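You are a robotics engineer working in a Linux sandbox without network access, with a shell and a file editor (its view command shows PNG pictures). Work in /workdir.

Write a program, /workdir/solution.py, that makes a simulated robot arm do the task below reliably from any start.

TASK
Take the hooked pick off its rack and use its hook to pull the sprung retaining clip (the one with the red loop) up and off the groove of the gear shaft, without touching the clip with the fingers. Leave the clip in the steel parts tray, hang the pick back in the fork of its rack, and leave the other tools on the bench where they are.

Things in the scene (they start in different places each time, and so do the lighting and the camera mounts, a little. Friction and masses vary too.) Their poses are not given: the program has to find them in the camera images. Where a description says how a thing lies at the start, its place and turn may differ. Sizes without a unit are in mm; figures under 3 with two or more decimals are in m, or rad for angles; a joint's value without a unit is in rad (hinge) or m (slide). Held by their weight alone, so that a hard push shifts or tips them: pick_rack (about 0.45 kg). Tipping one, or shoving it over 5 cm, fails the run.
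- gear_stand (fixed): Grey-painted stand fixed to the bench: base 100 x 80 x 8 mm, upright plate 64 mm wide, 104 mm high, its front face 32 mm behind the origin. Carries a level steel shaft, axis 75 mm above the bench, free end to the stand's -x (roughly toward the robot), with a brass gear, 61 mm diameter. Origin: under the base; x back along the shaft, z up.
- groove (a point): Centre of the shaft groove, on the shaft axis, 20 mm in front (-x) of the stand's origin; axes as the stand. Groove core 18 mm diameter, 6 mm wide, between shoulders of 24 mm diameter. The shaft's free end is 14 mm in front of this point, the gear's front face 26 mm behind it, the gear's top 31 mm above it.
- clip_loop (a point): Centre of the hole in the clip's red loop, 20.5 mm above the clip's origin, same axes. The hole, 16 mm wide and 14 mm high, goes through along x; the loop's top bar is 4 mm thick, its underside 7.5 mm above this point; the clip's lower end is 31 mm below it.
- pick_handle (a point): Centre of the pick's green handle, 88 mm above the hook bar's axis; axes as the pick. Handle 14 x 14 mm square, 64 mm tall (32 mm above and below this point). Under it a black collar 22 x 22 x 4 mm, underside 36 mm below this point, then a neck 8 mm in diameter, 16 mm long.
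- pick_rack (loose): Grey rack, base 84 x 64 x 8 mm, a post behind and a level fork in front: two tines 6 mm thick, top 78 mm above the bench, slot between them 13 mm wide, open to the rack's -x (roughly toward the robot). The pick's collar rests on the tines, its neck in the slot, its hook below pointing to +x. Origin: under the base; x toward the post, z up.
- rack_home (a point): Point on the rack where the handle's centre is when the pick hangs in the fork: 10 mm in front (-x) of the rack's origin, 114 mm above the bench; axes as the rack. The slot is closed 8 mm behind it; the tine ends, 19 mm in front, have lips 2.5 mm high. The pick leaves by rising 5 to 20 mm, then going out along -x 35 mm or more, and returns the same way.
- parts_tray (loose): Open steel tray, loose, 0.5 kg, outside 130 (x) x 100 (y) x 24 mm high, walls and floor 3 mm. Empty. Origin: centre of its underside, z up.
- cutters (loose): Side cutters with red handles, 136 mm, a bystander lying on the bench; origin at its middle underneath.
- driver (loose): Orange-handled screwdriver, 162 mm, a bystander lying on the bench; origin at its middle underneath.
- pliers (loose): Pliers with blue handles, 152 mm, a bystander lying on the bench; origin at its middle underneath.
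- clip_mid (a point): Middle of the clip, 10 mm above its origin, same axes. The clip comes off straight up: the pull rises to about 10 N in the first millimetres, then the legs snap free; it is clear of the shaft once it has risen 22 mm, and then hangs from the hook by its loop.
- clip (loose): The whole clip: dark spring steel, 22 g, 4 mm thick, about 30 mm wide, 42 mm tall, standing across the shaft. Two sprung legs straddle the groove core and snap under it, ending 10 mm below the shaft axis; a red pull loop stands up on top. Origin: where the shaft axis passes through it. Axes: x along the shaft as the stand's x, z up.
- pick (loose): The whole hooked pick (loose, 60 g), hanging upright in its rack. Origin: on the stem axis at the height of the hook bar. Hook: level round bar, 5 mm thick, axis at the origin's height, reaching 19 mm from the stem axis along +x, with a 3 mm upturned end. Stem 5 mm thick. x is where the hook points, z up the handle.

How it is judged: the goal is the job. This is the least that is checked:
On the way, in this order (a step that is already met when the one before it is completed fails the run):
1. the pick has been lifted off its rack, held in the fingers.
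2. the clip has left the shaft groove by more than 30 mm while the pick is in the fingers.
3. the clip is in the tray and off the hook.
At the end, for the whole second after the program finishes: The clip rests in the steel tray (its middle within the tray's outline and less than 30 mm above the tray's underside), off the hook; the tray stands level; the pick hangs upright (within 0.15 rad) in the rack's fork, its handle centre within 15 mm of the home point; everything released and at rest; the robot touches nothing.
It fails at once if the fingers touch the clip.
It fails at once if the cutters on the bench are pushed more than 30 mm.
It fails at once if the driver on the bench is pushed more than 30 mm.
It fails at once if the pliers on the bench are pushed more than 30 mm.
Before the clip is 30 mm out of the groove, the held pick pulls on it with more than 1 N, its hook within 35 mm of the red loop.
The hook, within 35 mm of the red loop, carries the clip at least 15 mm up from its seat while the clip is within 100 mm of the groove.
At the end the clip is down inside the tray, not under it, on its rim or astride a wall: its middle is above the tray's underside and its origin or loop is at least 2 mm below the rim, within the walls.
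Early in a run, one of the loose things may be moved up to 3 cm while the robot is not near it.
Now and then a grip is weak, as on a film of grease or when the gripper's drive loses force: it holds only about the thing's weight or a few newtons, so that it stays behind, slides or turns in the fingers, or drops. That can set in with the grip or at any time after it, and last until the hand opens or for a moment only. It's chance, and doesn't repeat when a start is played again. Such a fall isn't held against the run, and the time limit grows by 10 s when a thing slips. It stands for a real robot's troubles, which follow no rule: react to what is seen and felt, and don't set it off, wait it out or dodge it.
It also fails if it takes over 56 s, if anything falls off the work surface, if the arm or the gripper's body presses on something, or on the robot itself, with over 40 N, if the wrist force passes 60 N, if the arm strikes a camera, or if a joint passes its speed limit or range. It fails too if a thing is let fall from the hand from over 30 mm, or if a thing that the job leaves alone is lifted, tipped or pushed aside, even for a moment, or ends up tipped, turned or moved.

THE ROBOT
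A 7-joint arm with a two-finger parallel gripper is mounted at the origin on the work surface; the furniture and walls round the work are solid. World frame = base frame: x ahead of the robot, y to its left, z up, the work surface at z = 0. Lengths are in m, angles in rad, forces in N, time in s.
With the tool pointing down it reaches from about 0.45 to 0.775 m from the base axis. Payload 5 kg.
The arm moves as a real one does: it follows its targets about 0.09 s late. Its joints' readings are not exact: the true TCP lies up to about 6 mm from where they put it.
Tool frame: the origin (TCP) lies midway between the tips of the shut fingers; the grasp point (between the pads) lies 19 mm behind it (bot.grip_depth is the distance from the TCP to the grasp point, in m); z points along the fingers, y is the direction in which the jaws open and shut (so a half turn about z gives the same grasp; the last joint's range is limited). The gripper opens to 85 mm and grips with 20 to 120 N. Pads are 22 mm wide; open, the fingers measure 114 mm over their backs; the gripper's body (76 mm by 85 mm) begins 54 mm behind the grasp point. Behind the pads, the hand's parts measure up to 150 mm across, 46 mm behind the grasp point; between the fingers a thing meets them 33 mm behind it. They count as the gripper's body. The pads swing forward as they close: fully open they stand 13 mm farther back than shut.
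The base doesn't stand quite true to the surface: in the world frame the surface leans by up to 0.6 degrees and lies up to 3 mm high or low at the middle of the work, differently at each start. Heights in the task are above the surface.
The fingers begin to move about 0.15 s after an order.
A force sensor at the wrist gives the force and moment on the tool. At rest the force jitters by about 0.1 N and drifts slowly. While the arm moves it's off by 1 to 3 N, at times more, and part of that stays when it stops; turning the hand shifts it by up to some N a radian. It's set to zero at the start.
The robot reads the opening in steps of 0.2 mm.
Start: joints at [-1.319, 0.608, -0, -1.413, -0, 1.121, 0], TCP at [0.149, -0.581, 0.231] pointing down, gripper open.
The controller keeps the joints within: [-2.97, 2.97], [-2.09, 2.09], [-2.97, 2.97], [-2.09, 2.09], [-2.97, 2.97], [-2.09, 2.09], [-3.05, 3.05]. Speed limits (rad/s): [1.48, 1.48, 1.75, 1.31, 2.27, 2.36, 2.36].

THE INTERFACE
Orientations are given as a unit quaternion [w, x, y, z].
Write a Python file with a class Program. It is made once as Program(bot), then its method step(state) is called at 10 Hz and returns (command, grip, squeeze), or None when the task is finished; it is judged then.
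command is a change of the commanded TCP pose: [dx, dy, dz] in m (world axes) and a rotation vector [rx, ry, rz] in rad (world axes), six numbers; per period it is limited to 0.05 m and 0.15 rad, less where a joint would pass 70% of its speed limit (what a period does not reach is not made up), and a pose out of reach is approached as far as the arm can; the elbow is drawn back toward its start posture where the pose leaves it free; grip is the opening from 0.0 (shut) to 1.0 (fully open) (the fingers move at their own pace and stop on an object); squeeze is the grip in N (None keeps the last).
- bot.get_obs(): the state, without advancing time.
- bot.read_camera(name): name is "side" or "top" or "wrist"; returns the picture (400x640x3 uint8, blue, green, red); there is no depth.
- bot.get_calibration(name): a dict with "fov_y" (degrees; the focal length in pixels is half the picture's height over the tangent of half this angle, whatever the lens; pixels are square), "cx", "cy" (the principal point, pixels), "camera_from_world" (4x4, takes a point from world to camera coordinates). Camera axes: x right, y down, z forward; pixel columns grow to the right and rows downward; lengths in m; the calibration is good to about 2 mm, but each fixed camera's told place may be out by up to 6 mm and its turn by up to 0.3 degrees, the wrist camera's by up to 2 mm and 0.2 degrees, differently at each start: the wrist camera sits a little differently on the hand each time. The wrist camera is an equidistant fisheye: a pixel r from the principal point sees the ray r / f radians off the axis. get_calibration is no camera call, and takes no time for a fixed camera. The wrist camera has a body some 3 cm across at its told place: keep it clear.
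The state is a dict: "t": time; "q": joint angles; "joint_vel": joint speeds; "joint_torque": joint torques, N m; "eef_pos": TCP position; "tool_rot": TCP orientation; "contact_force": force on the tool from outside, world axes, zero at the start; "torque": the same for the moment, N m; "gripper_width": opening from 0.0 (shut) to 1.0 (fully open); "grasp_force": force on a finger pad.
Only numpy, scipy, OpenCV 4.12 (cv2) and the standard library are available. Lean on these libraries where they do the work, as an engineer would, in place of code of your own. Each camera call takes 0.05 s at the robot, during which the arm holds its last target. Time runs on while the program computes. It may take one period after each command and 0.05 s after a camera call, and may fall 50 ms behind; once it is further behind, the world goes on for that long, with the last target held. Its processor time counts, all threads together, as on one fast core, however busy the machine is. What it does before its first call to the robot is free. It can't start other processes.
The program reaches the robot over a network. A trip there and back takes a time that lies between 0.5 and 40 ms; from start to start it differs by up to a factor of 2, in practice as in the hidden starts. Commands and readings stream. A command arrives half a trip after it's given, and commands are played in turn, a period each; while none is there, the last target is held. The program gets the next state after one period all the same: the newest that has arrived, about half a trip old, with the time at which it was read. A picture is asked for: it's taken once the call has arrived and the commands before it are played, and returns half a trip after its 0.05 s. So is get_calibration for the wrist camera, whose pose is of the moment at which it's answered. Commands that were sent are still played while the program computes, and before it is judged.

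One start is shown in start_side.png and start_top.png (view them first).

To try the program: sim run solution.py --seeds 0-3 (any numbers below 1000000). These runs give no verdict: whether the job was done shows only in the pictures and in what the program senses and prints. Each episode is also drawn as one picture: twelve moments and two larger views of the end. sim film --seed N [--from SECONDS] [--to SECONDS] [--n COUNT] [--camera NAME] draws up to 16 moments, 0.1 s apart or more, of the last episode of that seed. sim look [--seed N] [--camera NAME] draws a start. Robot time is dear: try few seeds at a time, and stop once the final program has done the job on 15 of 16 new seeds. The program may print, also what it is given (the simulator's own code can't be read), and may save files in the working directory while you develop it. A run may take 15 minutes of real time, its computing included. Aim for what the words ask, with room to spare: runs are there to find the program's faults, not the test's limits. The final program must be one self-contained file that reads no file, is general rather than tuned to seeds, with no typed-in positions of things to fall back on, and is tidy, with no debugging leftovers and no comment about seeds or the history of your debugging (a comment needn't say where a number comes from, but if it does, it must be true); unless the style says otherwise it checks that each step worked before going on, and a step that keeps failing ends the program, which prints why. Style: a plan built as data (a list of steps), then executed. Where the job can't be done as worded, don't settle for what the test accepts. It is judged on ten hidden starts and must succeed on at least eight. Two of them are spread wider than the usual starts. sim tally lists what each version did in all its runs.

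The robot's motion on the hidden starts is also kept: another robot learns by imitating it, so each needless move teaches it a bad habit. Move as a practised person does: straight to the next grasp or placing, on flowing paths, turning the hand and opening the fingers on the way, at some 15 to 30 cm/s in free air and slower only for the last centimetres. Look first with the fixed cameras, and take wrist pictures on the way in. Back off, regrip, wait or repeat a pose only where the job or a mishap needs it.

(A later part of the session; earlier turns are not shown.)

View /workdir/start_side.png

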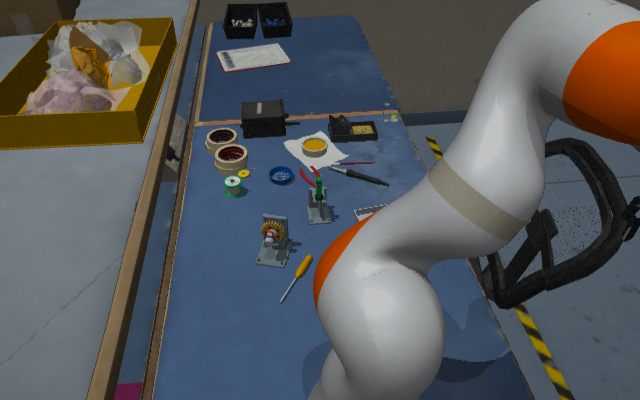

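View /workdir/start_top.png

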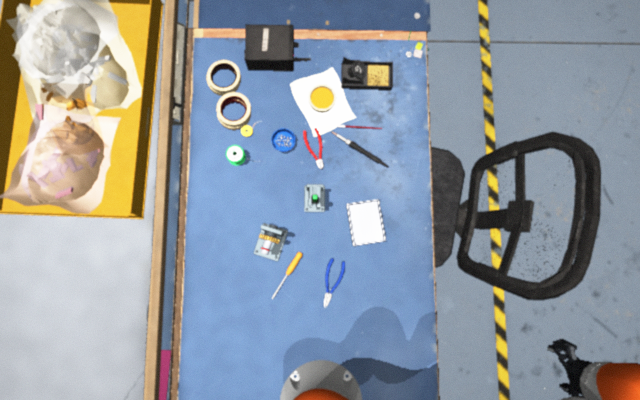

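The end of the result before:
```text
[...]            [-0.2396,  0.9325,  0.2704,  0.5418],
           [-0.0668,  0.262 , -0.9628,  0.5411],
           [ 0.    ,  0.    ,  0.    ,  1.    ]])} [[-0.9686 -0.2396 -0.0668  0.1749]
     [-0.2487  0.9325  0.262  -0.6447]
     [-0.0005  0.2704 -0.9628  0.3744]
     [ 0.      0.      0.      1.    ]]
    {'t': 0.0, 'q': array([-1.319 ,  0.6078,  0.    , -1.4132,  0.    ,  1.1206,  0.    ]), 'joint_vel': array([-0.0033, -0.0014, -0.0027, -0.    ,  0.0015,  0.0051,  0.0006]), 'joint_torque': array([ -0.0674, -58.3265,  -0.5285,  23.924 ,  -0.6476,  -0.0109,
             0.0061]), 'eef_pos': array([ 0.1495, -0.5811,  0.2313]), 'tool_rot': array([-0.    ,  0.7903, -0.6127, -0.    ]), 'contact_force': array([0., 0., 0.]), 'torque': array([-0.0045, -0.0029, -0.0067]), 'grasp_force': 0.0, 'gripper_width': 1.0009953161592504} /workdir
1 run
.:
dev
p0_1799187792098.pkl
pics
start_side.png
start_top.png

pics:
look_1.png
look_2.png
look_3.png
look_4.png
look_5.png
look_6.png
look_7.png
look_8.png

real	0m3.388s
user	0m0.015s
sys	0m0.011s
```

```bash
cd /workdir; mv p0_*.pkl dev/p0.pkl; python3 -c "
import cv2,numpy as np
I=[cv2.resize(cv2.imread(f'pics/look_{i}.png')[150:280,195:445],None,fx=4,fy=4,interpolation=cv2.INTER_CUBIC) for i in range(1,7)]
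cv2.imwrite('dev/m.png',np.vstack([np.hstack(I[i:i+2]) for i in (0,2,4)]))
"
```

View /workdir/dev/m.png

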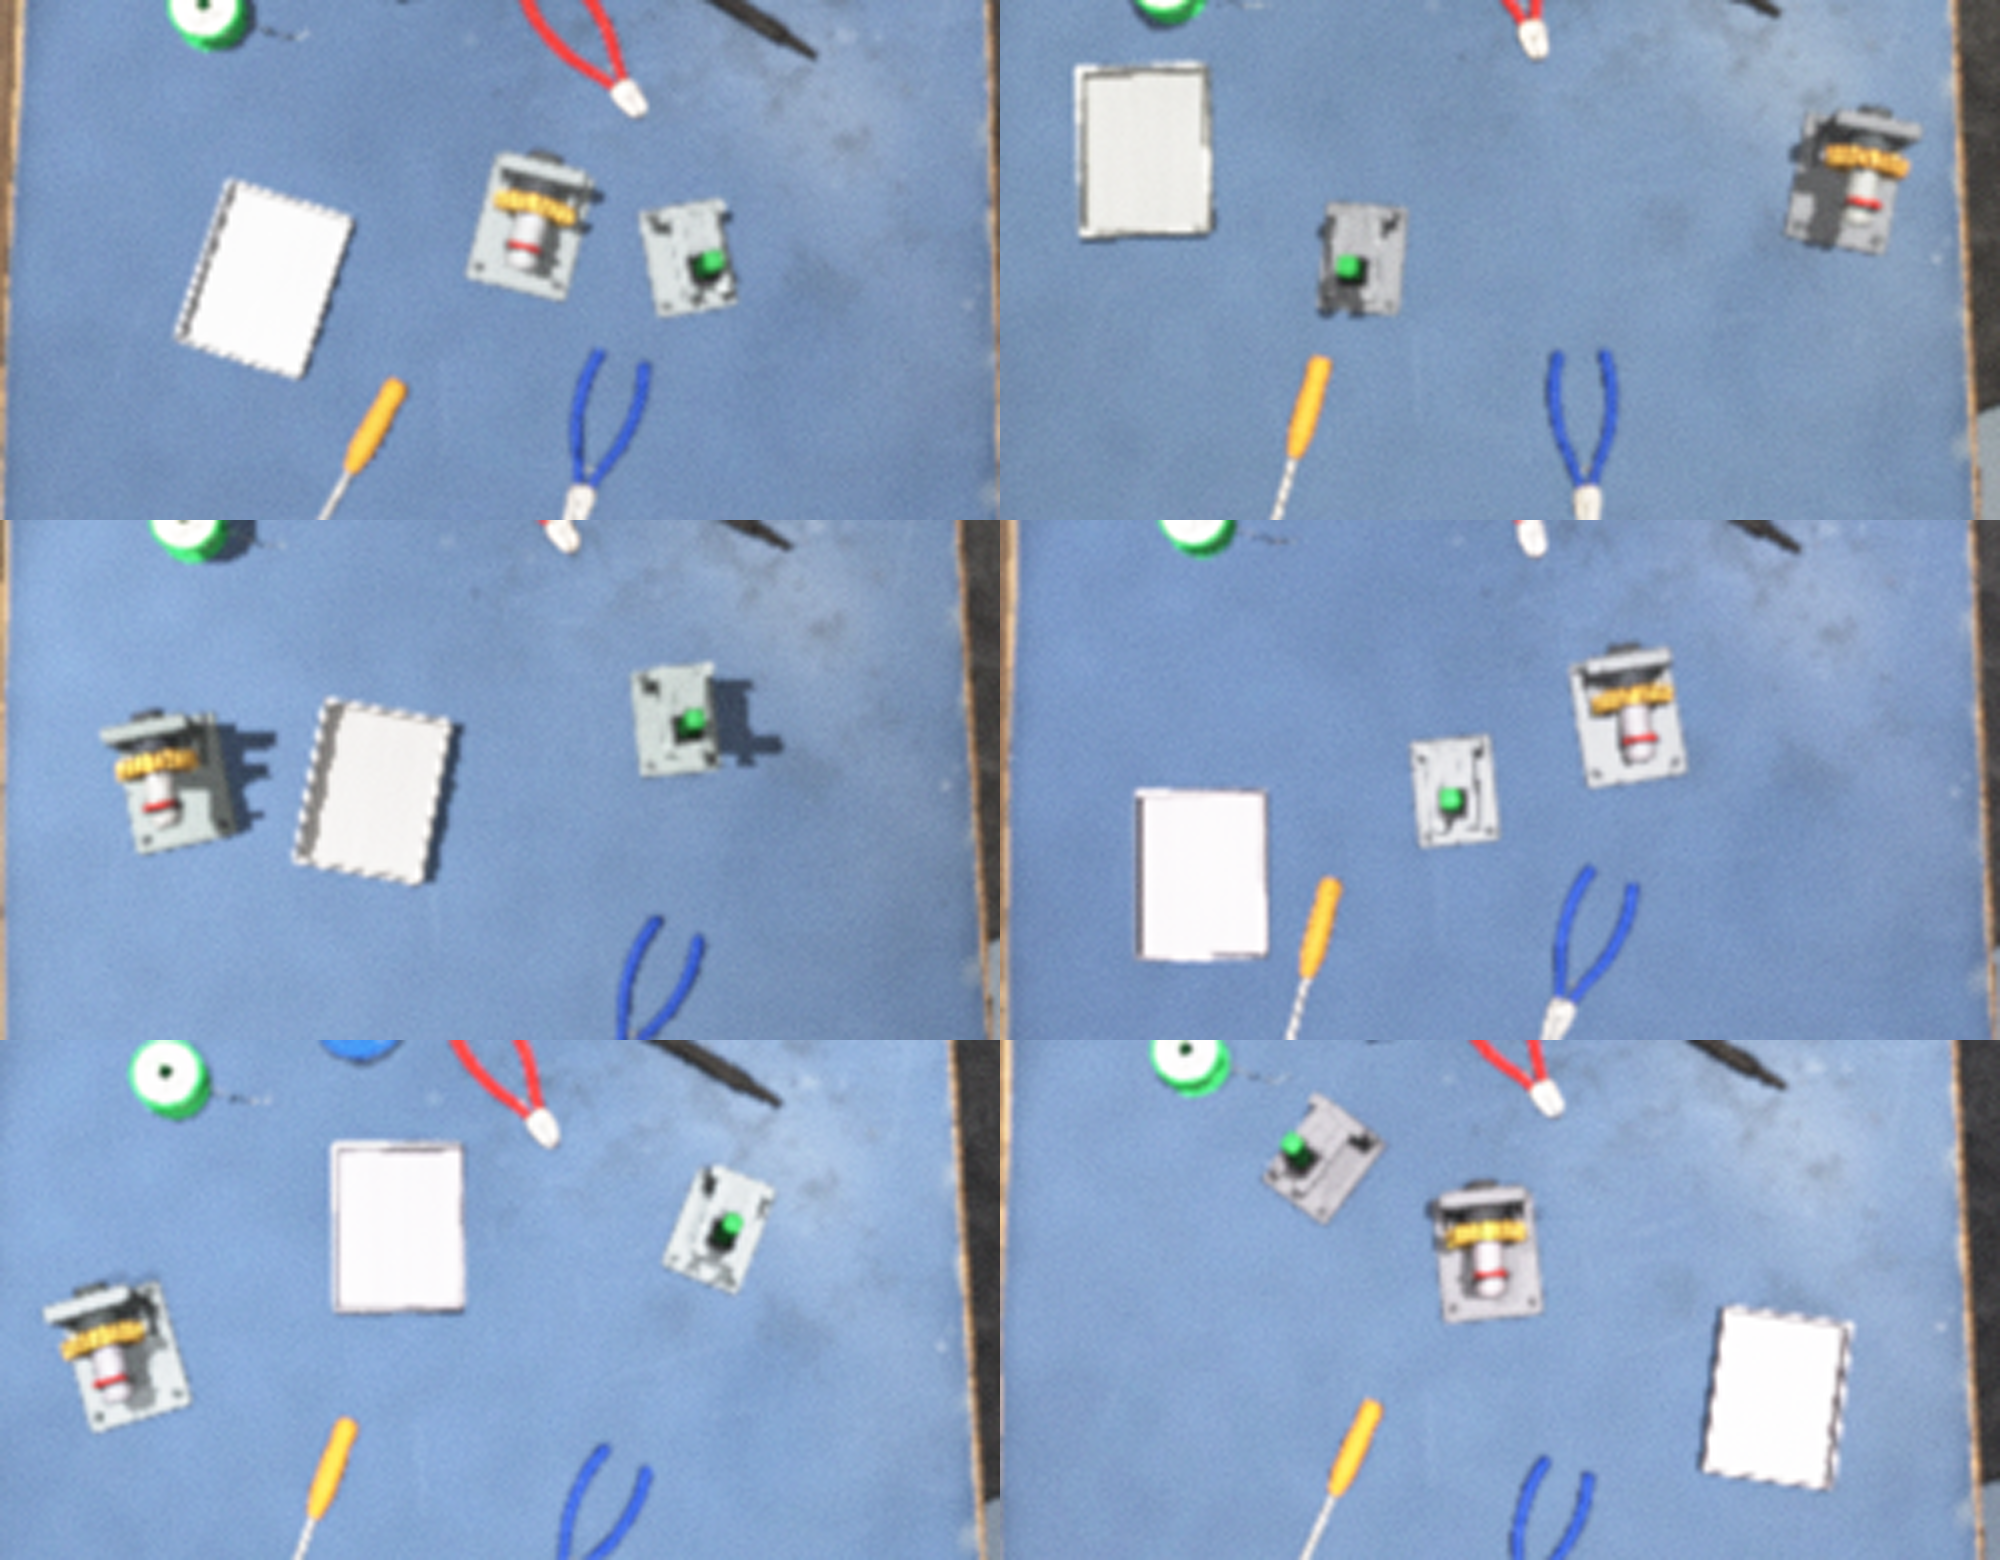

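```bash
cd /workdir; cat > dev/probe1.py <<'E'
import numpy as np, cv2, pickle
from scipy.spatial.transform import Rotation as Ro
def hit(cal,uv,z):
    T=np.linalg.inv(cal['camera_from_world']); f=200/np.tan(np.radians(cal['fov_y']/2))
    d=T[:3,:3]@[(uv[0]-cal['cx'])/f,(uv[1]-cal['cy'])/f,1]
    return T[:3,3]+d*(z-T[2,3])/d[2]
def px(x,y): return (195+(x+.5)/4-.5,150+(y+.5)/4-.5)
def down(yaw,pitch=0): return Ro.from_euler('z',yaw)*Ro.from_euler('y',pitch)*Ro.from_euler('x',np.pi)
class Program:
    def __init__(s,bot): s.bot=bot; s.g=s.run(); s.D=[]; s.L=[]; s.grip=1.
    def step(s,st):
        s.st=st
        c=next(s.g,None)
        s.L.append((st,s.p.copy()))
        if c is None: pickle.dump((s.D,s.L),open('dev/p1.pkl','wb')); return None
        return c,s.grip,80
    def snap(s,tag,n='wrist'):
        t0=s.bot.get_obs()['t']
        im=s.bot.read_camera(n); o1=s.bot.get_obs(); c=s.bot.get_calibration(n); o2=s.bot.get_obs()
        print(tag,s.st['t'],t0,o1['t'],o2['t'])
        s.D.append((tag,n,im,c,o1,o2)); return c
    def go(s,p,R,v=.25,w=3):
        p0=s.p.copy(); r=(R*s.R.inv()).as_rotvec()
        n=int(max(np.linalg.norm(p-p0)/v,np.linalg.norm(r)/.7)*15)+2
        u=np.linspace(0,1,n+1); u=u*u*(3-2*u)
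        for d in np.diff(u):
            s.p=s.p+d*(p-p0)
            yield np.r_[d*(p-p0),d*r]
        s.R=R
        for i in range(w): yield np.zeros(6)
        print('err',np.round((s.st['eef_pos']-p)*1e3,2),np.round(s.st['contact_force'],2))
    def run(s):
        s.p=s.st['eef_pos'].copy(); s.R=Ro.from_quat(s.st['tool_rot'],scalar_first=True)
        c=s.snap('top','top')
        h=hit(c,px(713,260),.146); a=hit(c,px(660,316),.008); b=hit(c,px(640,210),.008); ry=np.arctan2(*(b-a)[1::-1])
        l=hit(c,px(524,247),.107); a=hit(c,px(467,277),.008); b=hit(c,px(498,155),.008); sy=np.arctan2(*(b-a)[1::-1])
        t=hit(c,px(265,278),.02)
        print(h,ry,l,sy,t)
        ex=lambda y:np.array([np.cos(y),np.sin(y),0]); Z=np.array([0,0,1.])
        yield from s.go(h+[-.06,-.12,.09],down(ry-.2)); s.snap('a')
        yield from s.go(h+.08*Z-.1*ex(ry),down(ry,-.5)); s.snap('b')
        yield from s.go(h+.06*Z-.04*ex(ry),down(ry)); s.snap('c')
        yield from s.go(h+.01*Z,down(ry)); s.snap('d')
        yield from s.go(h+.02*Z,down(ry-1.57,.6)); s.snap('e')
        yield from s.go(l+.06*Z,down(sy)); s.snap('f')
        yield from s.go(l+.04*Z-.06*ex(sy),down(sy,-.7)); s.snap('g')
        s.grip=.17
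        yield from s.go(l+.08*Z-.04*ex(sy),down(sy)); s.snap('h'); s.snap('side','side'); s.snap('top','top')
        s.grip=1
        yield from s.go(l+.05*Z,down(sy+1.57,.6)); s.snap('i')
        yield from s.go(t+.17*Z,down(0)); s.snap('j')
E
time sim run dev/probe1.py --seeds 0
python3 -c "
import cv2,numpy as np,pickle
D,L=pickle.load(open('dev/p1.pkl','rb'))
I=[d[2] for d in D[1:]]
cv2.imwrite('dev/m.png',np.vstack([np.hstack(I[i:i+3]) for i in (0,3,6,9)]))
"
```

View /workdir/dev/m.png

```text
seed 0: ran (28.05 s)
  peaks (forces smoothed over 0.04 s; joint_speed as a share of its limit): {'wrist_N': 2.49, 'joint_speed': 0.66}
  printed:
    top 0.0 0.0 0.0583 0.0583
    [ 0.53666055 -0.1127148   0.146     ] 0.1779411386121602 [0.54972494 0.01927555 0.107     ] -0.2428654572364216 [0.53468282 0.21799895 0.02      ]
    err [-0.    0.01 -0.01] [-1.1  -0.67 -0.29]
    a 3.3583 3.3583 3.425 3.425
    err [ 34.5  -17.8   15.01] [-1.31 -0.41 -0.75]
    b 5.025 5.025 5.0833 5.0917
    err [ 34.5  -17.84  15.  ] [-1.15 -0.35  0.01]
    c 6.5917 6.5917 6.65 6.6583
    err [ 34.48 -17.84  14.99] [-1.21 -0.75 -0.01]
    d 7.4583 7.4583 7.525 7.525
    err [ 34.49 -17.85  15.01] [-0.37 -0.1   0.07]
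    e 11.525 11.525 11.5833 11.5917
    err [ 34.49 -17.84  15.01] [-1.13 -0.52 -0.27]
    f 14.7917 14.7917 14.8583 14.8667
    err [ 84.55 -11.09  22.08] [-0.93  0.   -0.92]
    g 16.8667 16.8667 16.925 16.9333
    err [ 84.56 -11.1   22.08] [-1.15 -0.19 -0.49]
    h 18.9333 18.9333 18.9917 19.0
    side 18.9333 19.0 19.0583 19.0583
    top 18.9333 19.0583 19.1167 19.1167
    err [ 84.55 -11.1   22.08] [-0.64 -1.2   0.53]
    i 23.1167 23.1167 23.175 23.1833
    err [ 84.55 -11.1   22.09] [-1.42 -0.58 -0.1 ]
    j 26.6833 26.6833 26.7417 26.75
seed 0 drawn, picture: /workdir/pics/film_2_0.png
1 run

real	0m39.369s
user	0m0.027s
sys	0m0.000s
```

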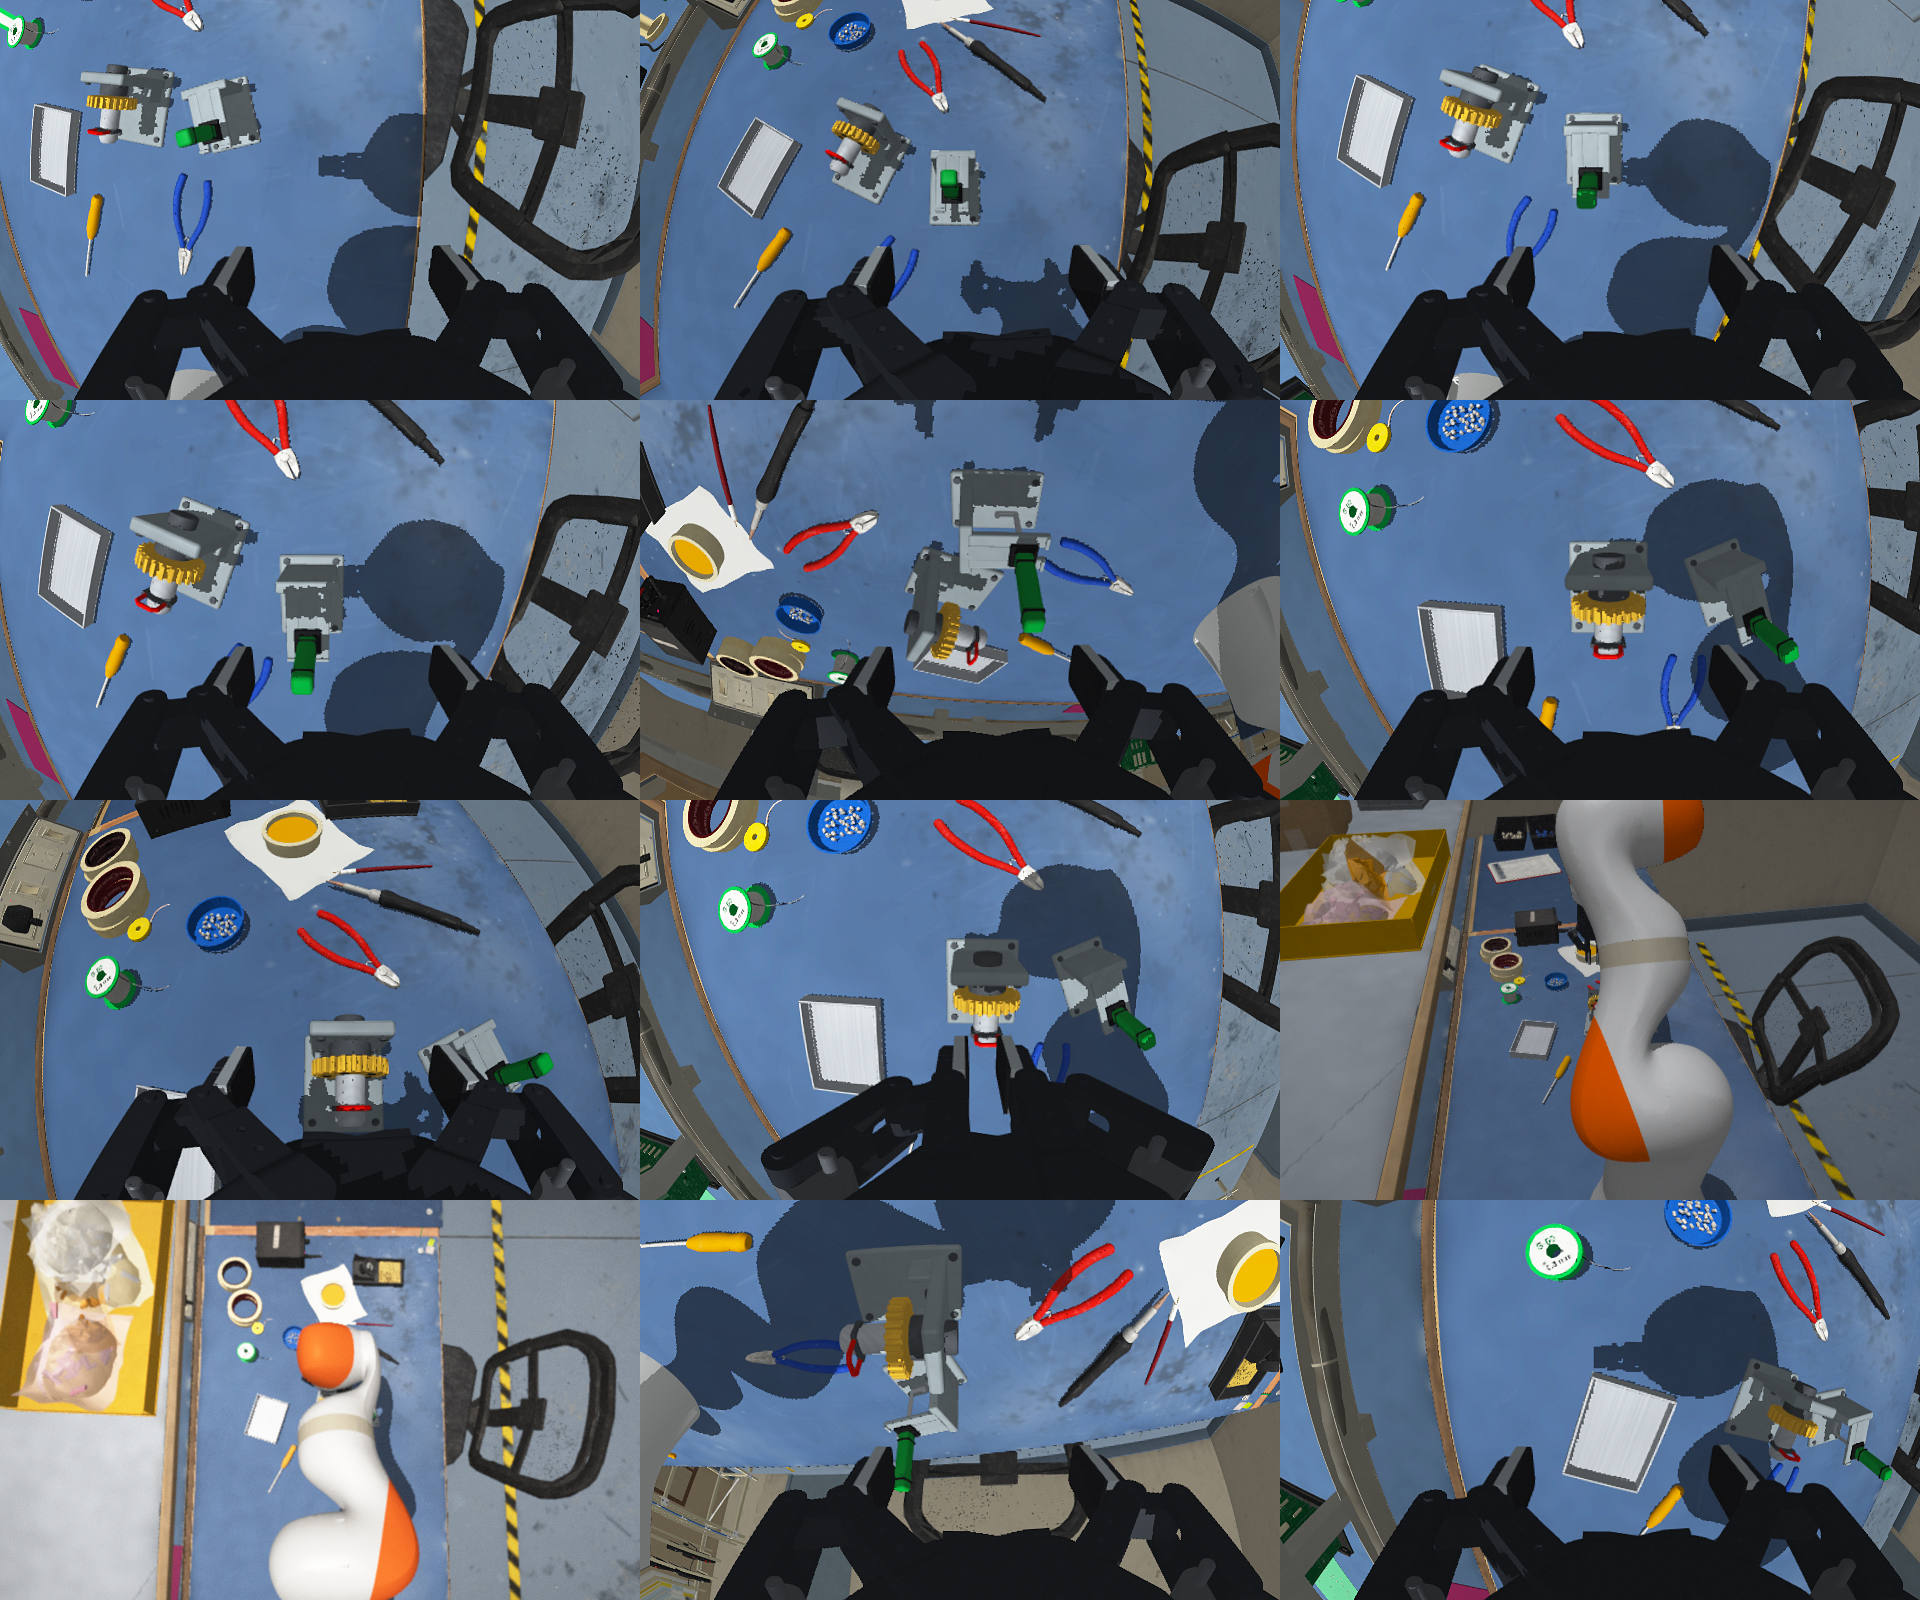

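```bash
cd /workdir; python3 -c "
import cv2,numpy as np,pickle
from scipy.spatial.transform import Rotation as Ro
np.set_printoptions(precision=3,suppress=True,linewidth=200)
D,L=pickle.load(open('dev/p1.pkl','rb'))
W={d[0]:d[2] for d in D}
def c(t,x,y): return cv2.resize(W[t][y-85:y+85,x-65:x+65],None,fx=4,fy=4,interpolation=cv2.INTER_CUBIC)
cv2.imwrite('dev/m.png',np.vstack([np.hstack([c('a',220,115),c('b',315,185),c('d',310,225),c('e',360,150)]),np.hstack([c('a',130,110),c('f',328,200),c('g',350,275),c('i',262,120)])]))
for d in D:
  if d[1]=='wrist':
    o=d[5];T=np.eye(4);T[:3,:3]=Ro.from_quat(o['tool_rot'],scalar_first=True).as_matrix();T[:3,3]=o['eef_pos']
    M=np.linalg.inv(d[3]['camera_from_world']@T);print(d[0],M[:3,3]*1e3,Ro.from_matrix(M[:3,:3]).as_rotvec(degrees=True),o['q'],o['gripper_width'])
for st,p in L[:52]: print(round(st['t'],3),p*1e3,st['eef_pos']*1e3,st['contact_force'],st['q'])
"
```

View /workdir/dev/m.png

```text
a [  67.911   -8.76  -143.105] [-12.288 -12.339  89.407] [-0.628  0.465  0.232 -1.643 -0.119  1.047 -0.338] 1.0009953161592504
b [  67.913   -8.76  -143.107] [-12.288 -12.338  89.407] [-0.863  0.216  0.424 -2.093  0.422  0.515 -0.982] 1.0009953161592504
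c [  67.911   -8.759 -143.104] [-12.288 -12.339  89.407] [-0.362  0.537  0.148 -1.565 -0.079  1.078 -0.372] 1.0009953161592504
d [  67.912   -8.759 -143.107] [-12.288 -12.339  89.407] [-0.299  0.672  0.107 -1.48  -0.07   1.025 -0.355] 1.0009953161592504
e [  67.91    -8.761 -143.106] [-12.288 -12.338  89.407] [-0.524  0.888  0.094 -1.216  0.438  1.436  0.798] 1.0009953161592504
f [  67.912   -8.757 -143.107] [-12.288 -12.339  89.407] [-0.104  0.65   0.14  -1.489 -0.07   1.03   0.288] 1.0009953161592504
g [  67.913   -8.761 -143.107] [-12.288 -12.339  89.407] [ 0.611  0.503 -0.539 -2.093 -0.4    0.018  0.843] 1.0009953161592504
h [  67.911   -8.759 -143.106] [-12.288 -12.339  89.407] [-0.026  0.662  0.071 -1.387 -0.026  1.153  0.286] 0.17043325526932085
i [  67.911   -8.76  -143.106] [-12.288 -12.339  89.407] [ 0.321  0.978 -0.107 -1.063 -0.486  1.463 -0.938] 1.0009953161592504
j [  67.911   -8.761 -143.105] [-12.288 -12.339  89.407] [ 0.366  0.789 -0.099 -1.156  0.096  1.258  0.262] 1.0009953161592504
0.0 [ 150.551 -579.934  231.337] [ 149.485 -581.069  231.322] [0. 0. 0.] [-1.319  0.608  0.    -1.413  0.     1.121  0.   ]
0.158 [ 153.653 -576.631  231.381] [ 149.804 -580.766  231.32 ] [-0.618 -0.014 -0.104] [-1.319  0.607  0.    -1.414 -0.     1.12  -0.   ]
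0.258 [ 158.645 -571.315  231.453] [ 151.186 -579.21   231.328] [-0.611  0.013 -0.205] [-1.317  0.605  0.002 -1.418 -0.001  1.119 -0.003]
0.358 [ 165.383 -564.142  231.549] [ 154.558 -575.615  231.364] [-0.743  0.091  0.227] [-1.312  0.599  0.005 -1.427 -0.003  1.115 -0.007]
0.458 [ 173.72  -555.265  231.668] [ 159.807 -570.064  231.452] [-0.738 -0.572  0.053] [-1.305  0.591  0.011 -1.442 -0.007  1.11  -0.015]
0.558 [ 183.511 -544.84   231.808] [ 166.787 -562.667  231.555] [-1.096  0.297 -0.585] [-1.295  0.579  0.018 -1.46  -0.011  1.103 -0.024]
0.658 [ 194.611 -533.022  231.967] [ 175.344 -553.594  231.684] [-0.901  0.112  0.025] [-1.283  0.566  0.027 -1.481 -0.016  1.095 -0.036]
0.758 [ 206.874 -519.965  232.142] [ 185.339 -542.991  231.832] [-1.896 -1.025  0.509] [-1.268  0.551  0.038 -1.505 -0.022  1.086 -0.049]
0.858 [ 220.155 -505.825  232.332] [ 196.618 -531.02   231.998] [-0.078 -1.515 -0.133] [-1.251  0.536  0.049 -1.53  -0.029  1.076 -0.063]
0.958 [ 234.308 -490.755  232.535] [ 209.043 -517.83   232.179] [-1.249 -0.551 -0.262] [-1.232  0.519  0.062 -1.556 -0.035  1.067 -0.077]
1.058 [ 249.188 -474.911  232.747] [ 222.46  -503.582  232.375] [-0.791  0.43  -0.098] [-1.21   0.503  0.076 -1.582 -0.042  1.058 -0.093]
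1.158 [ 264.65  -458.448  232.969] [ 236.725 -488.423  232.58 ] [-0.344 -0.143 -0.019] [-1.186  0.487  0.091 -1.607 -0.049  1.05  -0.108]
1.258 [ 280.549 -441.521  233.196] [ 251.694 -472.513  232.796] [-0.864  0.008 -0.04 ] [-1.161  0.472  0.107 -1.631 -0.056  1.042 -0.123]
1.358 [ 296.738 -424.284  233.427] [ 267.217 -456.007  233.018] [-0.755  1.394 -0.967] [-1.133  0.458  0.123 -1.652 -0.063  1.035 -0.138]
1.458 [ 313.073 -406.892  233.661] [ 283.15  -439.056  233.245] [-0.525 -0.393 -0.841] [-1.104  0.446  0.139 -1.671 -0.07   1.029 -0.152]
1.558 [ 329.407 -389.5    233.894] [ 299.348 -421.821  233.476] [-1.493  0.389  0.021] [-1.073  0.436  0.156 -1.687 -0.077  1.024 -0.166]
1.658 [ 345.596 -372.263  234.126] [ 315.665 -404.447  233.706] [-0.427  0.056  0.426] [-1.041  0.428  0.172 -1.7   -0.083  1.021 -0.179]
1.758 [ 361.495 -355.336  234.353] [ 331.957 -387.1    233.939] [-0.883  0.295 -0.901] [-1.007  0.422  0.188 -1.709 -0.09   1.019 -0.192]
1.858 [ 376.957 -338.873  234.574] [ 348.093 -369.944  234.183] [-0.124 -0.935 -0.381] [-0.974  0.419  0.203 -1.715 -0.096  1.018 -0.205]
1.958 [ 391.837 -323.029  234.787] [ 363.862 -353.064  234.392] [-0.068 -0.86  -0.276] [-0.939  0.418  0.217 -1.717 -0.103  1.018 -0.216]
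2.058 [ 405.991 -307.959  234.99 ] [ 379.229 -336.723  234.612] [-0.725 -0.041 -0.079] [-0.905  0.418  0.23  -1.717 -0.109  1.019 -0.228]
2.158 [ 419.271 -293.819  235.179] [ 393.973 -321.001  234.823] [-1.318  0.161 -0.512] [-0.871  0.421  0.242 -1.714 -0.115  1.021 -0.239]
2.258 [ 431.534 -280.762  235.355] [ 407.966 -306.075  235.024] [-0.467  0.299  0.442] [-0.838  0.425  0.252 -1.708 -0.121  1.024 -0.25 ]
2.358 [ 442.634 -268.944  235.513] [ 421.065 -292.096  235.21 ] [-1.349  0.337 -0.475] [-0.807  0.431  0.26  -1.7   -0.126  1.027 -0.262]
2.458 [ 452.425 -258.519  235.653] [ 433.128 -279.222  235.384] [-0.818  0.018 -0.544] [-0.777  0.437  0.266 -1.691 -0.13   1.031 -0.272]
2.558 [ 460.762 -249.642  235.773] [ 444.002 -267.605  235.538] [-0.809 -0.035  0.388] [-0.749  0.444  0.271 -1.681 -0.134  1.035 -0.283]
2.658 [ 467.5   -242.469  235.869] [ 453.549 -257.405  235.673] [-0.865  0.037 -0.053] [-0.724  0.45   0.273 -1.672 -0.137  1.038 -0.293]
2.758 [ 472.492 -237.153  235.94 ] [ 461.622 -248.776  235.786] [-0.156  0.741 -0.733] [-0.701  0.456  0.274 -1.662 -0.138  1.042 -0.302]
2.858 [ 475.594 -233.85   235.985] [ 468.067 -241.889  235.875] [-0.978 -0.189  0.109] [-0.682  0.461  0.272 -1.654 -0.139  1.045 -0.311]
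2.958 [ 476.661 -232.715  236.   ] [ 472.763 -236.855  235.94 ] [-0.818  0.109  0.195] [-0.666  0.465  0.268 -1.648 -0.137  1.047 -0.318]
3.058 [ 476.661 -232.715  236.   ] [ 475.541 -233.881  235.975] [-0.247 -0.019 -0.15 ] [-0.653  0.467  0.262 -1.645 -0.135  1.048 -0.324]
3.158 [ 476.661 -232.715  236.   ] [ 476.552 -232.814  235.989] [-0.93  -0.453 -0.684] [-0.645  0.467  0.254 -1.643 -0.131  1.048 -0.329]
3.258 [ 476.661 -232.715  236.   ] [ 476.658 -232.707  235.992] [-0.974 -0.464 -0.179] [-0.638  0.466  0.245 -1.643 -0.126  1.048 -0.332]
3.358 [ 476.013 -230.992  235.832] [ 476.658 -232.708  235.994] [-1.1   -0.673 -0.287] [-0.632  0.466  0.237 -1.643 -0.122  1.047 -0.336]
3.525 [ 474.212 -226.196  235.363] [ 476.511 -232.247  235.919] [-0.507 -0.622 -0.546] [-0.626  0.463  0.228 -1.646 -0.116  1.044 -0.341]
3.625 [ 471.467 -218.885  234.648] [ 475.685 -229.969  235.674] [-0.702 -1.448 -0.801] [-0.625  0.453  0.225 -1.661 -0.106  1.027 -0.351]
3.725 [ 467.987 -209.619  233.742] [ 473.843 -224.744  235.166] [-1.235 -1.062 -0.164] [-0.628  0.433  0.226 -1.694 -0.089  0.992 -0.37 ]
3.825 [ 463.982 -198.956  232.7  ] [ 471.04  -217.171  234.437] [-0.172 -0.905  0.021] [-0.638  0.403  0.232 -1.742 -0.065  0.941 -0.398]
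3.925 [ 459.662 -187.455  231.576] [ 467.535 -207.691  233.529] [-1.273 -0.393 -0.487] [-0.652  0.368  0.242 -1.8   -0.031  0.878 -0.438]
4.025 [ 455.238 -175.675  230.424] [ 463.534 -196.869  232.494] [-1.091  0.086 -0.079] [-0.672  0.33   0.257 -1.865  0.012  0.807 -0.489]
4.125 [ 450.918 -164.174  229.3  ] [ 459.245 -185.275  231.388] [-0.899 -1.619 -0.359] [-0.698  0.292  0.278 -1.933  0.067  0.733 -0.554]
4.225 [ 446.914 -153.511  228.258] [ 454.863 -173.473  230.26 ] [-0.707 -1.401  0.143] [-0.731  0.256  0.306 -2.     0.133  0.66  -0.632]
4.325 [ 443.433 -144.244  227.352] [ 451.74  -162.804  229.666] [-2.887  0.083 -0.877] [-0.767  0.227  0.335 -2.058  0.211  0.596 -0.723]
4.425 [ 440.688 -136.934  226.637] [ 453.881 -155.786  231.3  ] [-3.018  0.463 -1.162] [-0.802  0.212  0.366 -2.089  0.282  0.555 -0.808]
4.525 [ 438.887 -132.138  226.168] [ 461.111 -152.553  235.085] [-0.965  0.129 -0.48 ] [-0.829  0.212  0.392 -2.093  0.337  0.536 -0.876]
4.625 [ 438.24  -130.415  226.   ] [ 467.24  -150.287  238.199] [-0.885 -0.948 -0.405] [-0.85   0.214  0.412 -2.093  0.38   0.524 -0.929]
4.725 [ 438.24  -130.415  226.   ] [ 471.047 -148.895  240.145] [-0.749 -0.427 -0.41 ] [-0.864  0.216  0.425 -2.093  0.407  0.517 -0.963]
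4.825 [ 438.24  -130.415  226.   ] [ 472.487 -148.369  240.875] [-1.153 -0.494 -0.821] [-0.867  0.216  0.428 -2.093  0.418  0.515 -0.977]
4.925 [ 438.24  -130.415  226.   ] [ 472.702 -148.291  240.995] [-1.179 -0.654 -0.752] [-0.864  0.216  0.424 -2.093  0.422  0.515 -0.981]
5.025 [ 439.401 -130.206  225.606] [ 472.744 -148.219  241.013] [-1.312 -0.408 -0.746] [-0.863  0.216  0.424 -2.093  0.422  0.515 -0.981]
5.192 [ 442.614 -129.628  224.519] [ 472.977 -148.224  240.871] [-1.736 -1.121 -0.529] [-0.859  0.217  0.421 -2.091  0.416  0.517 -0.974]
5.292 [ 447.467 -128.756  222.875] [ 474.513 -147.891  240.318] [-1.658 -0.865 -0.602] [-0.839  0.223  0.409 -2.079  0.387  0.528 -0.941]
```

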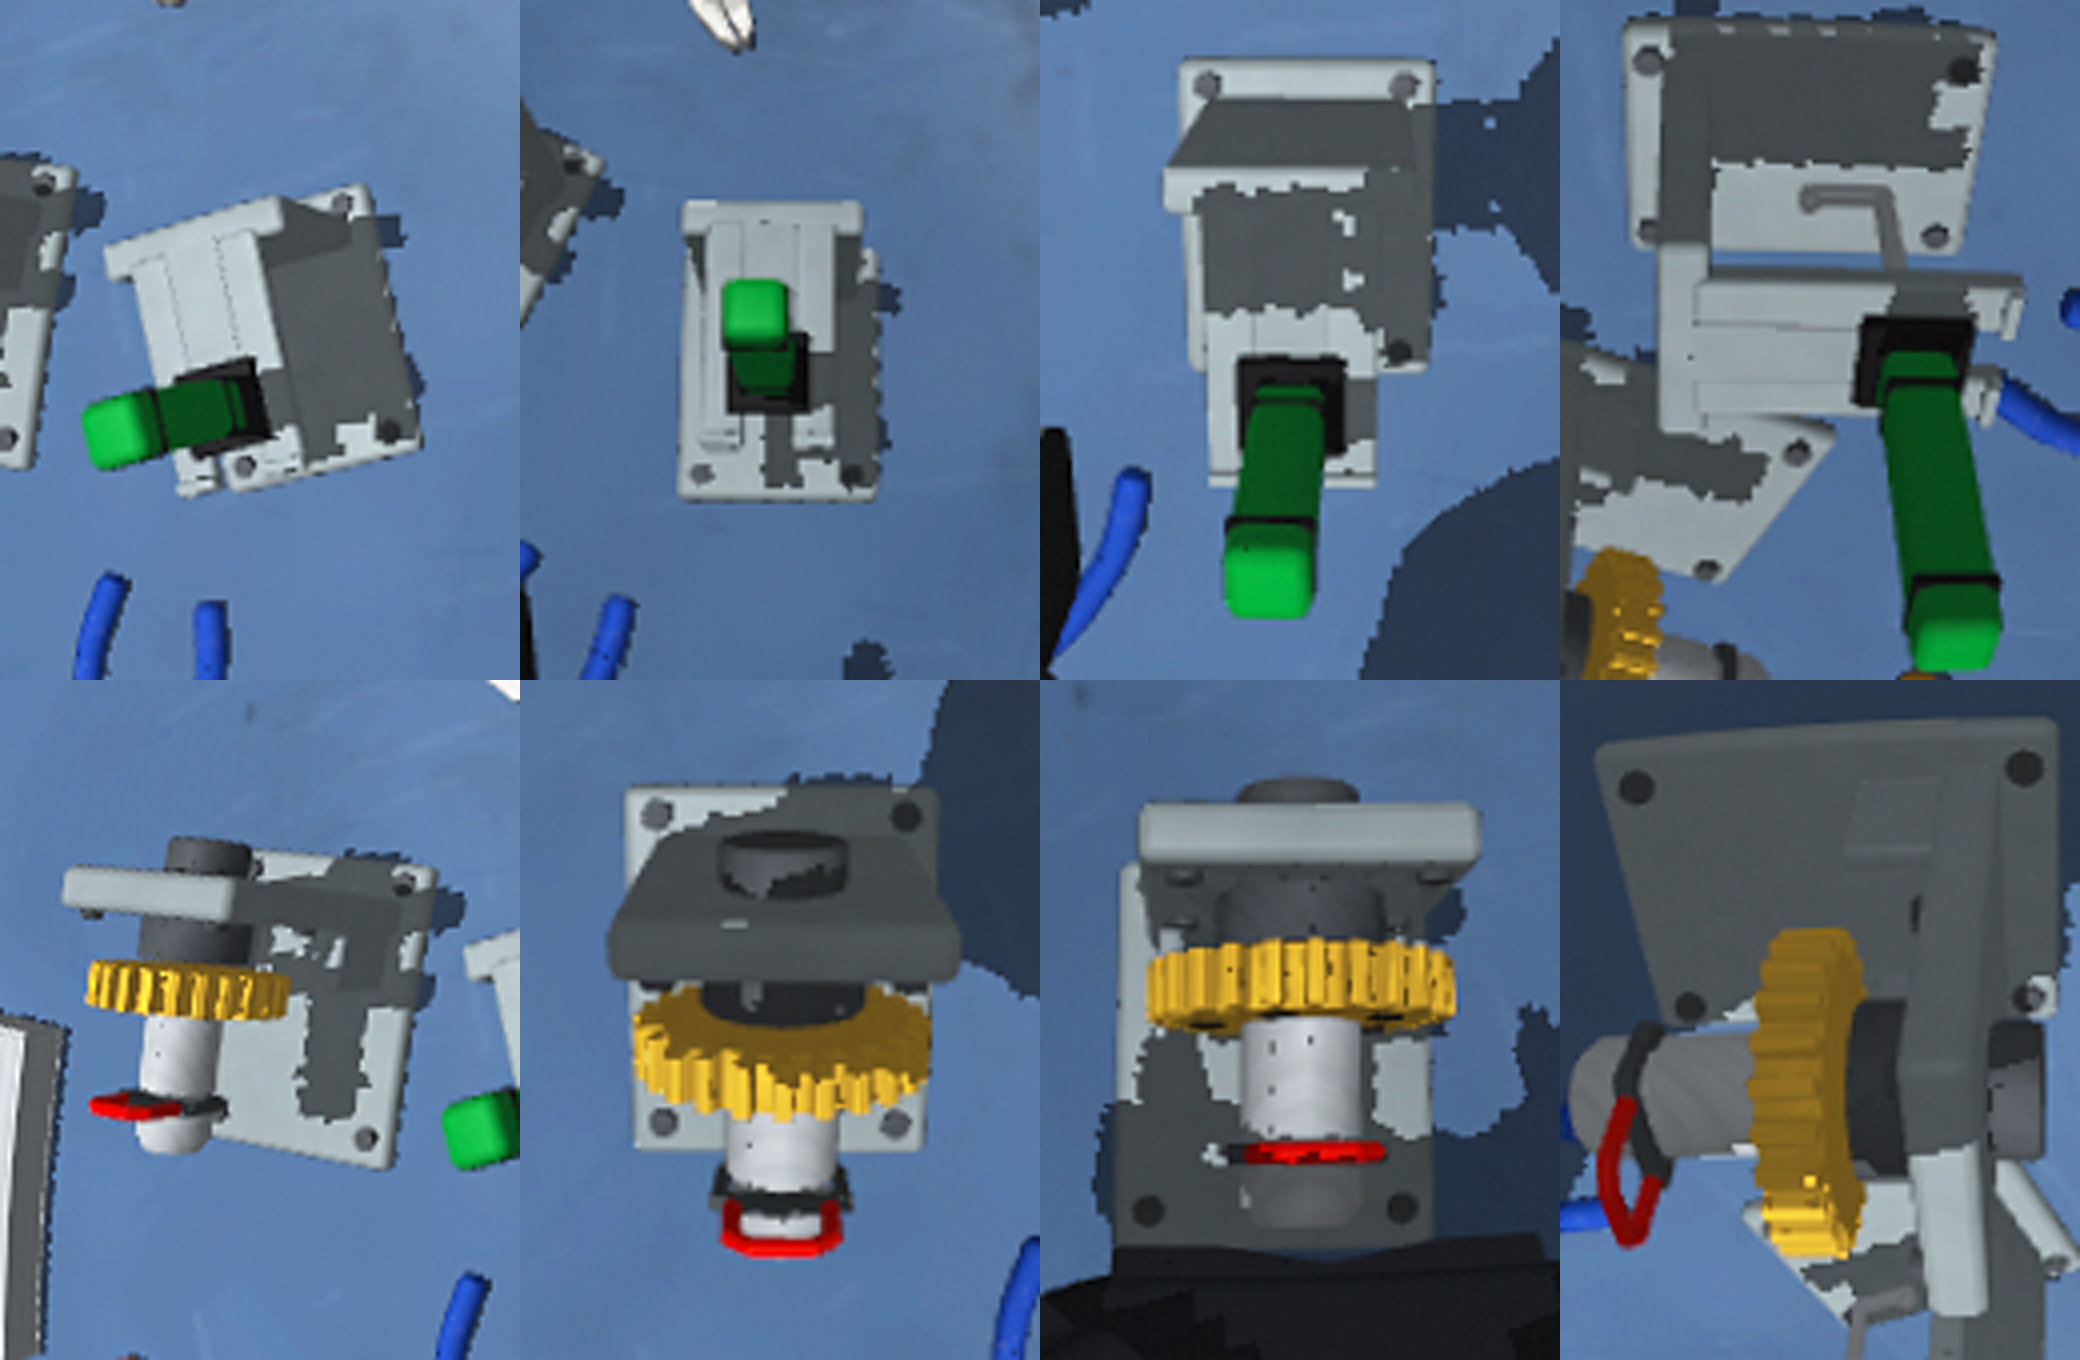

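```bash
cd /workdir; cat > dev/tri.py <<'E'
import cv2,numpy as np,pickle
from scipy.optimize import least_squares
from scipy.spatial.transform import Rotation as Ro
np.set_printoptions(precision=1,suppress=True,linewidth=200)
D,L=pickle.load(open('dev/p1.pkl','rb'))
W={d[0]:d for d in D}
tiles=[[('a',220,115),('b',315,185),('d',310,225),('e',360,150)],[('a',130,110),('f',328,200),('g',350,275),('i',262,120)]]
def ray(X,Y):
    t,x,y=tiles[Y//680][X//520]; u=x-65+(X%520+.5)/4-.5; v=y-85+(Y%680+.5)/4-.5
    c=W[t][3]; f=200/np.tan(np.radians(c['fov_y']/2)); T=np.linalg.inv(c['camera_from_world'])
    a=np.array([u-c['cx'],v-c['cy']])/f; r=np.linalg.norm(a)
    return T[:3,3],T[:3,:3]@np.r_[a/r*np.sin(r),np.cos(r)]
def tri(*pts):
    A=0;b=0;R=[ray(*p) for p in pts]
    for o,d in R: M=np.eye(3)-np.outer(d,d); A=A+M; b=b+M@o
    p=np.linalg.solve(A,b); return p*1e3,[round(1e3*np.linalg.norm(np.cross(p-o,d)),1) for o,d in R]
top=tri((113,433),(755,310),(1268,588),(1957,646));print(top)
b1=tri((390,430),(852,474),(1399,352),(1964,70)); b2=tri((345,202),(1403,85),(1647,60)); b3=tri((244,467),(701,474),(1935,235));print(b1,b2,b3)
d=b2[0]-b1[0]; R=Ro.from_euler('z',np.arctan2(d[1],d[0])); o=(b2[0]+b3[0])/2; o[2]=top[0][2]-146; print(o,np.arctan2(d[1],d[0]))
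for n,p in dict(top=top,b1=b1,postR=tri((277,197),(862,202),(1428,168),(1658,244)),postL=tri((104,247),(683,202),(1165,168),(1660,430)),tineR=tri((836,449),(1376,486),(2023,288)),tineL=tri((180,498),(700,449),(1210,486),(1996,425))).items(): print(n,R.inv().apply(p[0]-o),p[1])
b1=tri((366,1138),(895,1124),(1402,1208),(1690,1006)); b2=tri((403,883),(906,817),(2028,997)); b3=tri((664,1122),(1148,1210),(1636,788));print(b1,b2,b3)
d=b2[0]-b1[0]; R=Ro.from_euler('z',np.arctan2(d[1],d[0])); z=o[2];o=(b2[0]+b3[0])/2; o[2]=z; print(o,np.arctan2(d[1],d[0]))
for n,p in dict(loop=tri((110,1105),(782,1250),(1320,1153),(1615,1192)),plBL=tri((65,868),(608,935),(1142,804),(1980,1148)),plFL=tri((62,902),(610,978),(1142,862),(1908,1155)),plFR=tri((228,920),(958,980),(1478,862),(1932,1314)),end=tri((172,1153),(1300,1226))).items(): print(n,R.inv().apply(p[0]-o),p[1])
# rectify the clip plane
out=[]
for t in 'fdhei':
    c=W[t][3]; f=200/np.tan(np.radians(c['fov_y']/2)); T=c['camera_from_world']
    y,zz=np.meshgrid(np.arange(-20,20,.1),np.arange(115,65,-.1)); P=(R.apply(np.c_[np.full(y.size,-20),y.ravel(),zz.ravel()])+o)/1e3
    Q=P@T[:3,:3].T+T[:3,3]; r=np.hypot(Q[:,0],Q[:,1]); uv=Q[:,:2]*(f*np.arctan2(r,Q[:,2])/r)[:,None]+[c['cx'],c['cy']]
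    im=cv2.remap(W[t][2],uv.reshape(*y.shape,2).astype('f4'),None,cv2.INTER_CUBIC); im[::50]=255; im[:,::50]=255; out.append(im)
cv2.imwrite('dev/m.png',np.hstack(out))
E
python3 dev/tri.py
```

View /workdir/dev/m.png

```text
(array([ 530.6, -114.5,  151.5]), [np.float64(0.4), np.float64(1.8), np.float64(0.5), np.float64(2.0)])
(array([ 517.3, -139.7,   15.7]), [np.float64(0.6), np.float64(1.0), np.float64(0.6), np.float64(1.4)]) (array([ 587.1, -128.6,   17.5]), [np.float64(1.4), np.float64(0.6), np.float64(1.2)]) (array([508.8, -92.2,  15. ]), [np.float64(0.6), np.float64(1.3), np.float64(1.8)])
[ 547.9 -110.4    5.5] 0.15797687245065462
top [-17.8  -1.3 146. ] [np.float64(0.4), np.float64(1.8), np.float64(0.5), np.float64(2.0)]
b1 [-34.9 -24.1  10.2] [np.float64(0.6), np.float64(1.0), np.float64(0.6), np.float64(1.4)]
postR [ 31.2 -25.   77.8] [np.float64(0.9), np.float64(1.9), np.float64(2.3), np.float64(2.0)]
postL [30.6 24.3 77.2] [np.float64(0.5), np.float64(1.9), np.float64(0.7), np.float64(2.1)]
tineR [-36.5 -18.3  78.8] [np.float64(1.8), np.float64(0.6), np.float64(2.0)]
tineL [-37.4  16.4  80.6] [np.float64(0.7), np.float64(2.0), np.float64(0.8), np.float64(1.9)]
(array([523.8,  -8.5,  16.2]), [np.float64(0.5), np.float64(0.6), np.float64(1.6), np.float64(1.7)]) (array([604.8, -28.9,  17.3]), [np.float64(0.3), np.float64(1.2), np.float64(1.3)]) (array([539.1,  51.8,  16.9]), [np.float64(0.4), np.float64(1.3), np.float64(1.6)])
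[571.9  11.5   5.5] -0.2466664070270079
loop [-28.    0.1 104.8] [np.float64(1.8), np.float64(1.8), np.float64(1.4), np.float64(1.9)]
plBL [ 35.2  26.9 113.4] [np.float64(3.3), np.float64(2.7), np.float64(5.3), np.float64(6.4)]
plFL [ 25.7  26.4 113.2] [np.float64(3.5), np.float64(3.5), np.float64(6.2), np.float64(6.2)]
plFR [ 24.9 -32.  103.8] [np.float64(0.4), np.float64(0.2), np.float64(2.7), np.float64(2.5)]
end [-43.3   0.2  75.5] [np.float64(0.1), np.float64(0.1)]
```

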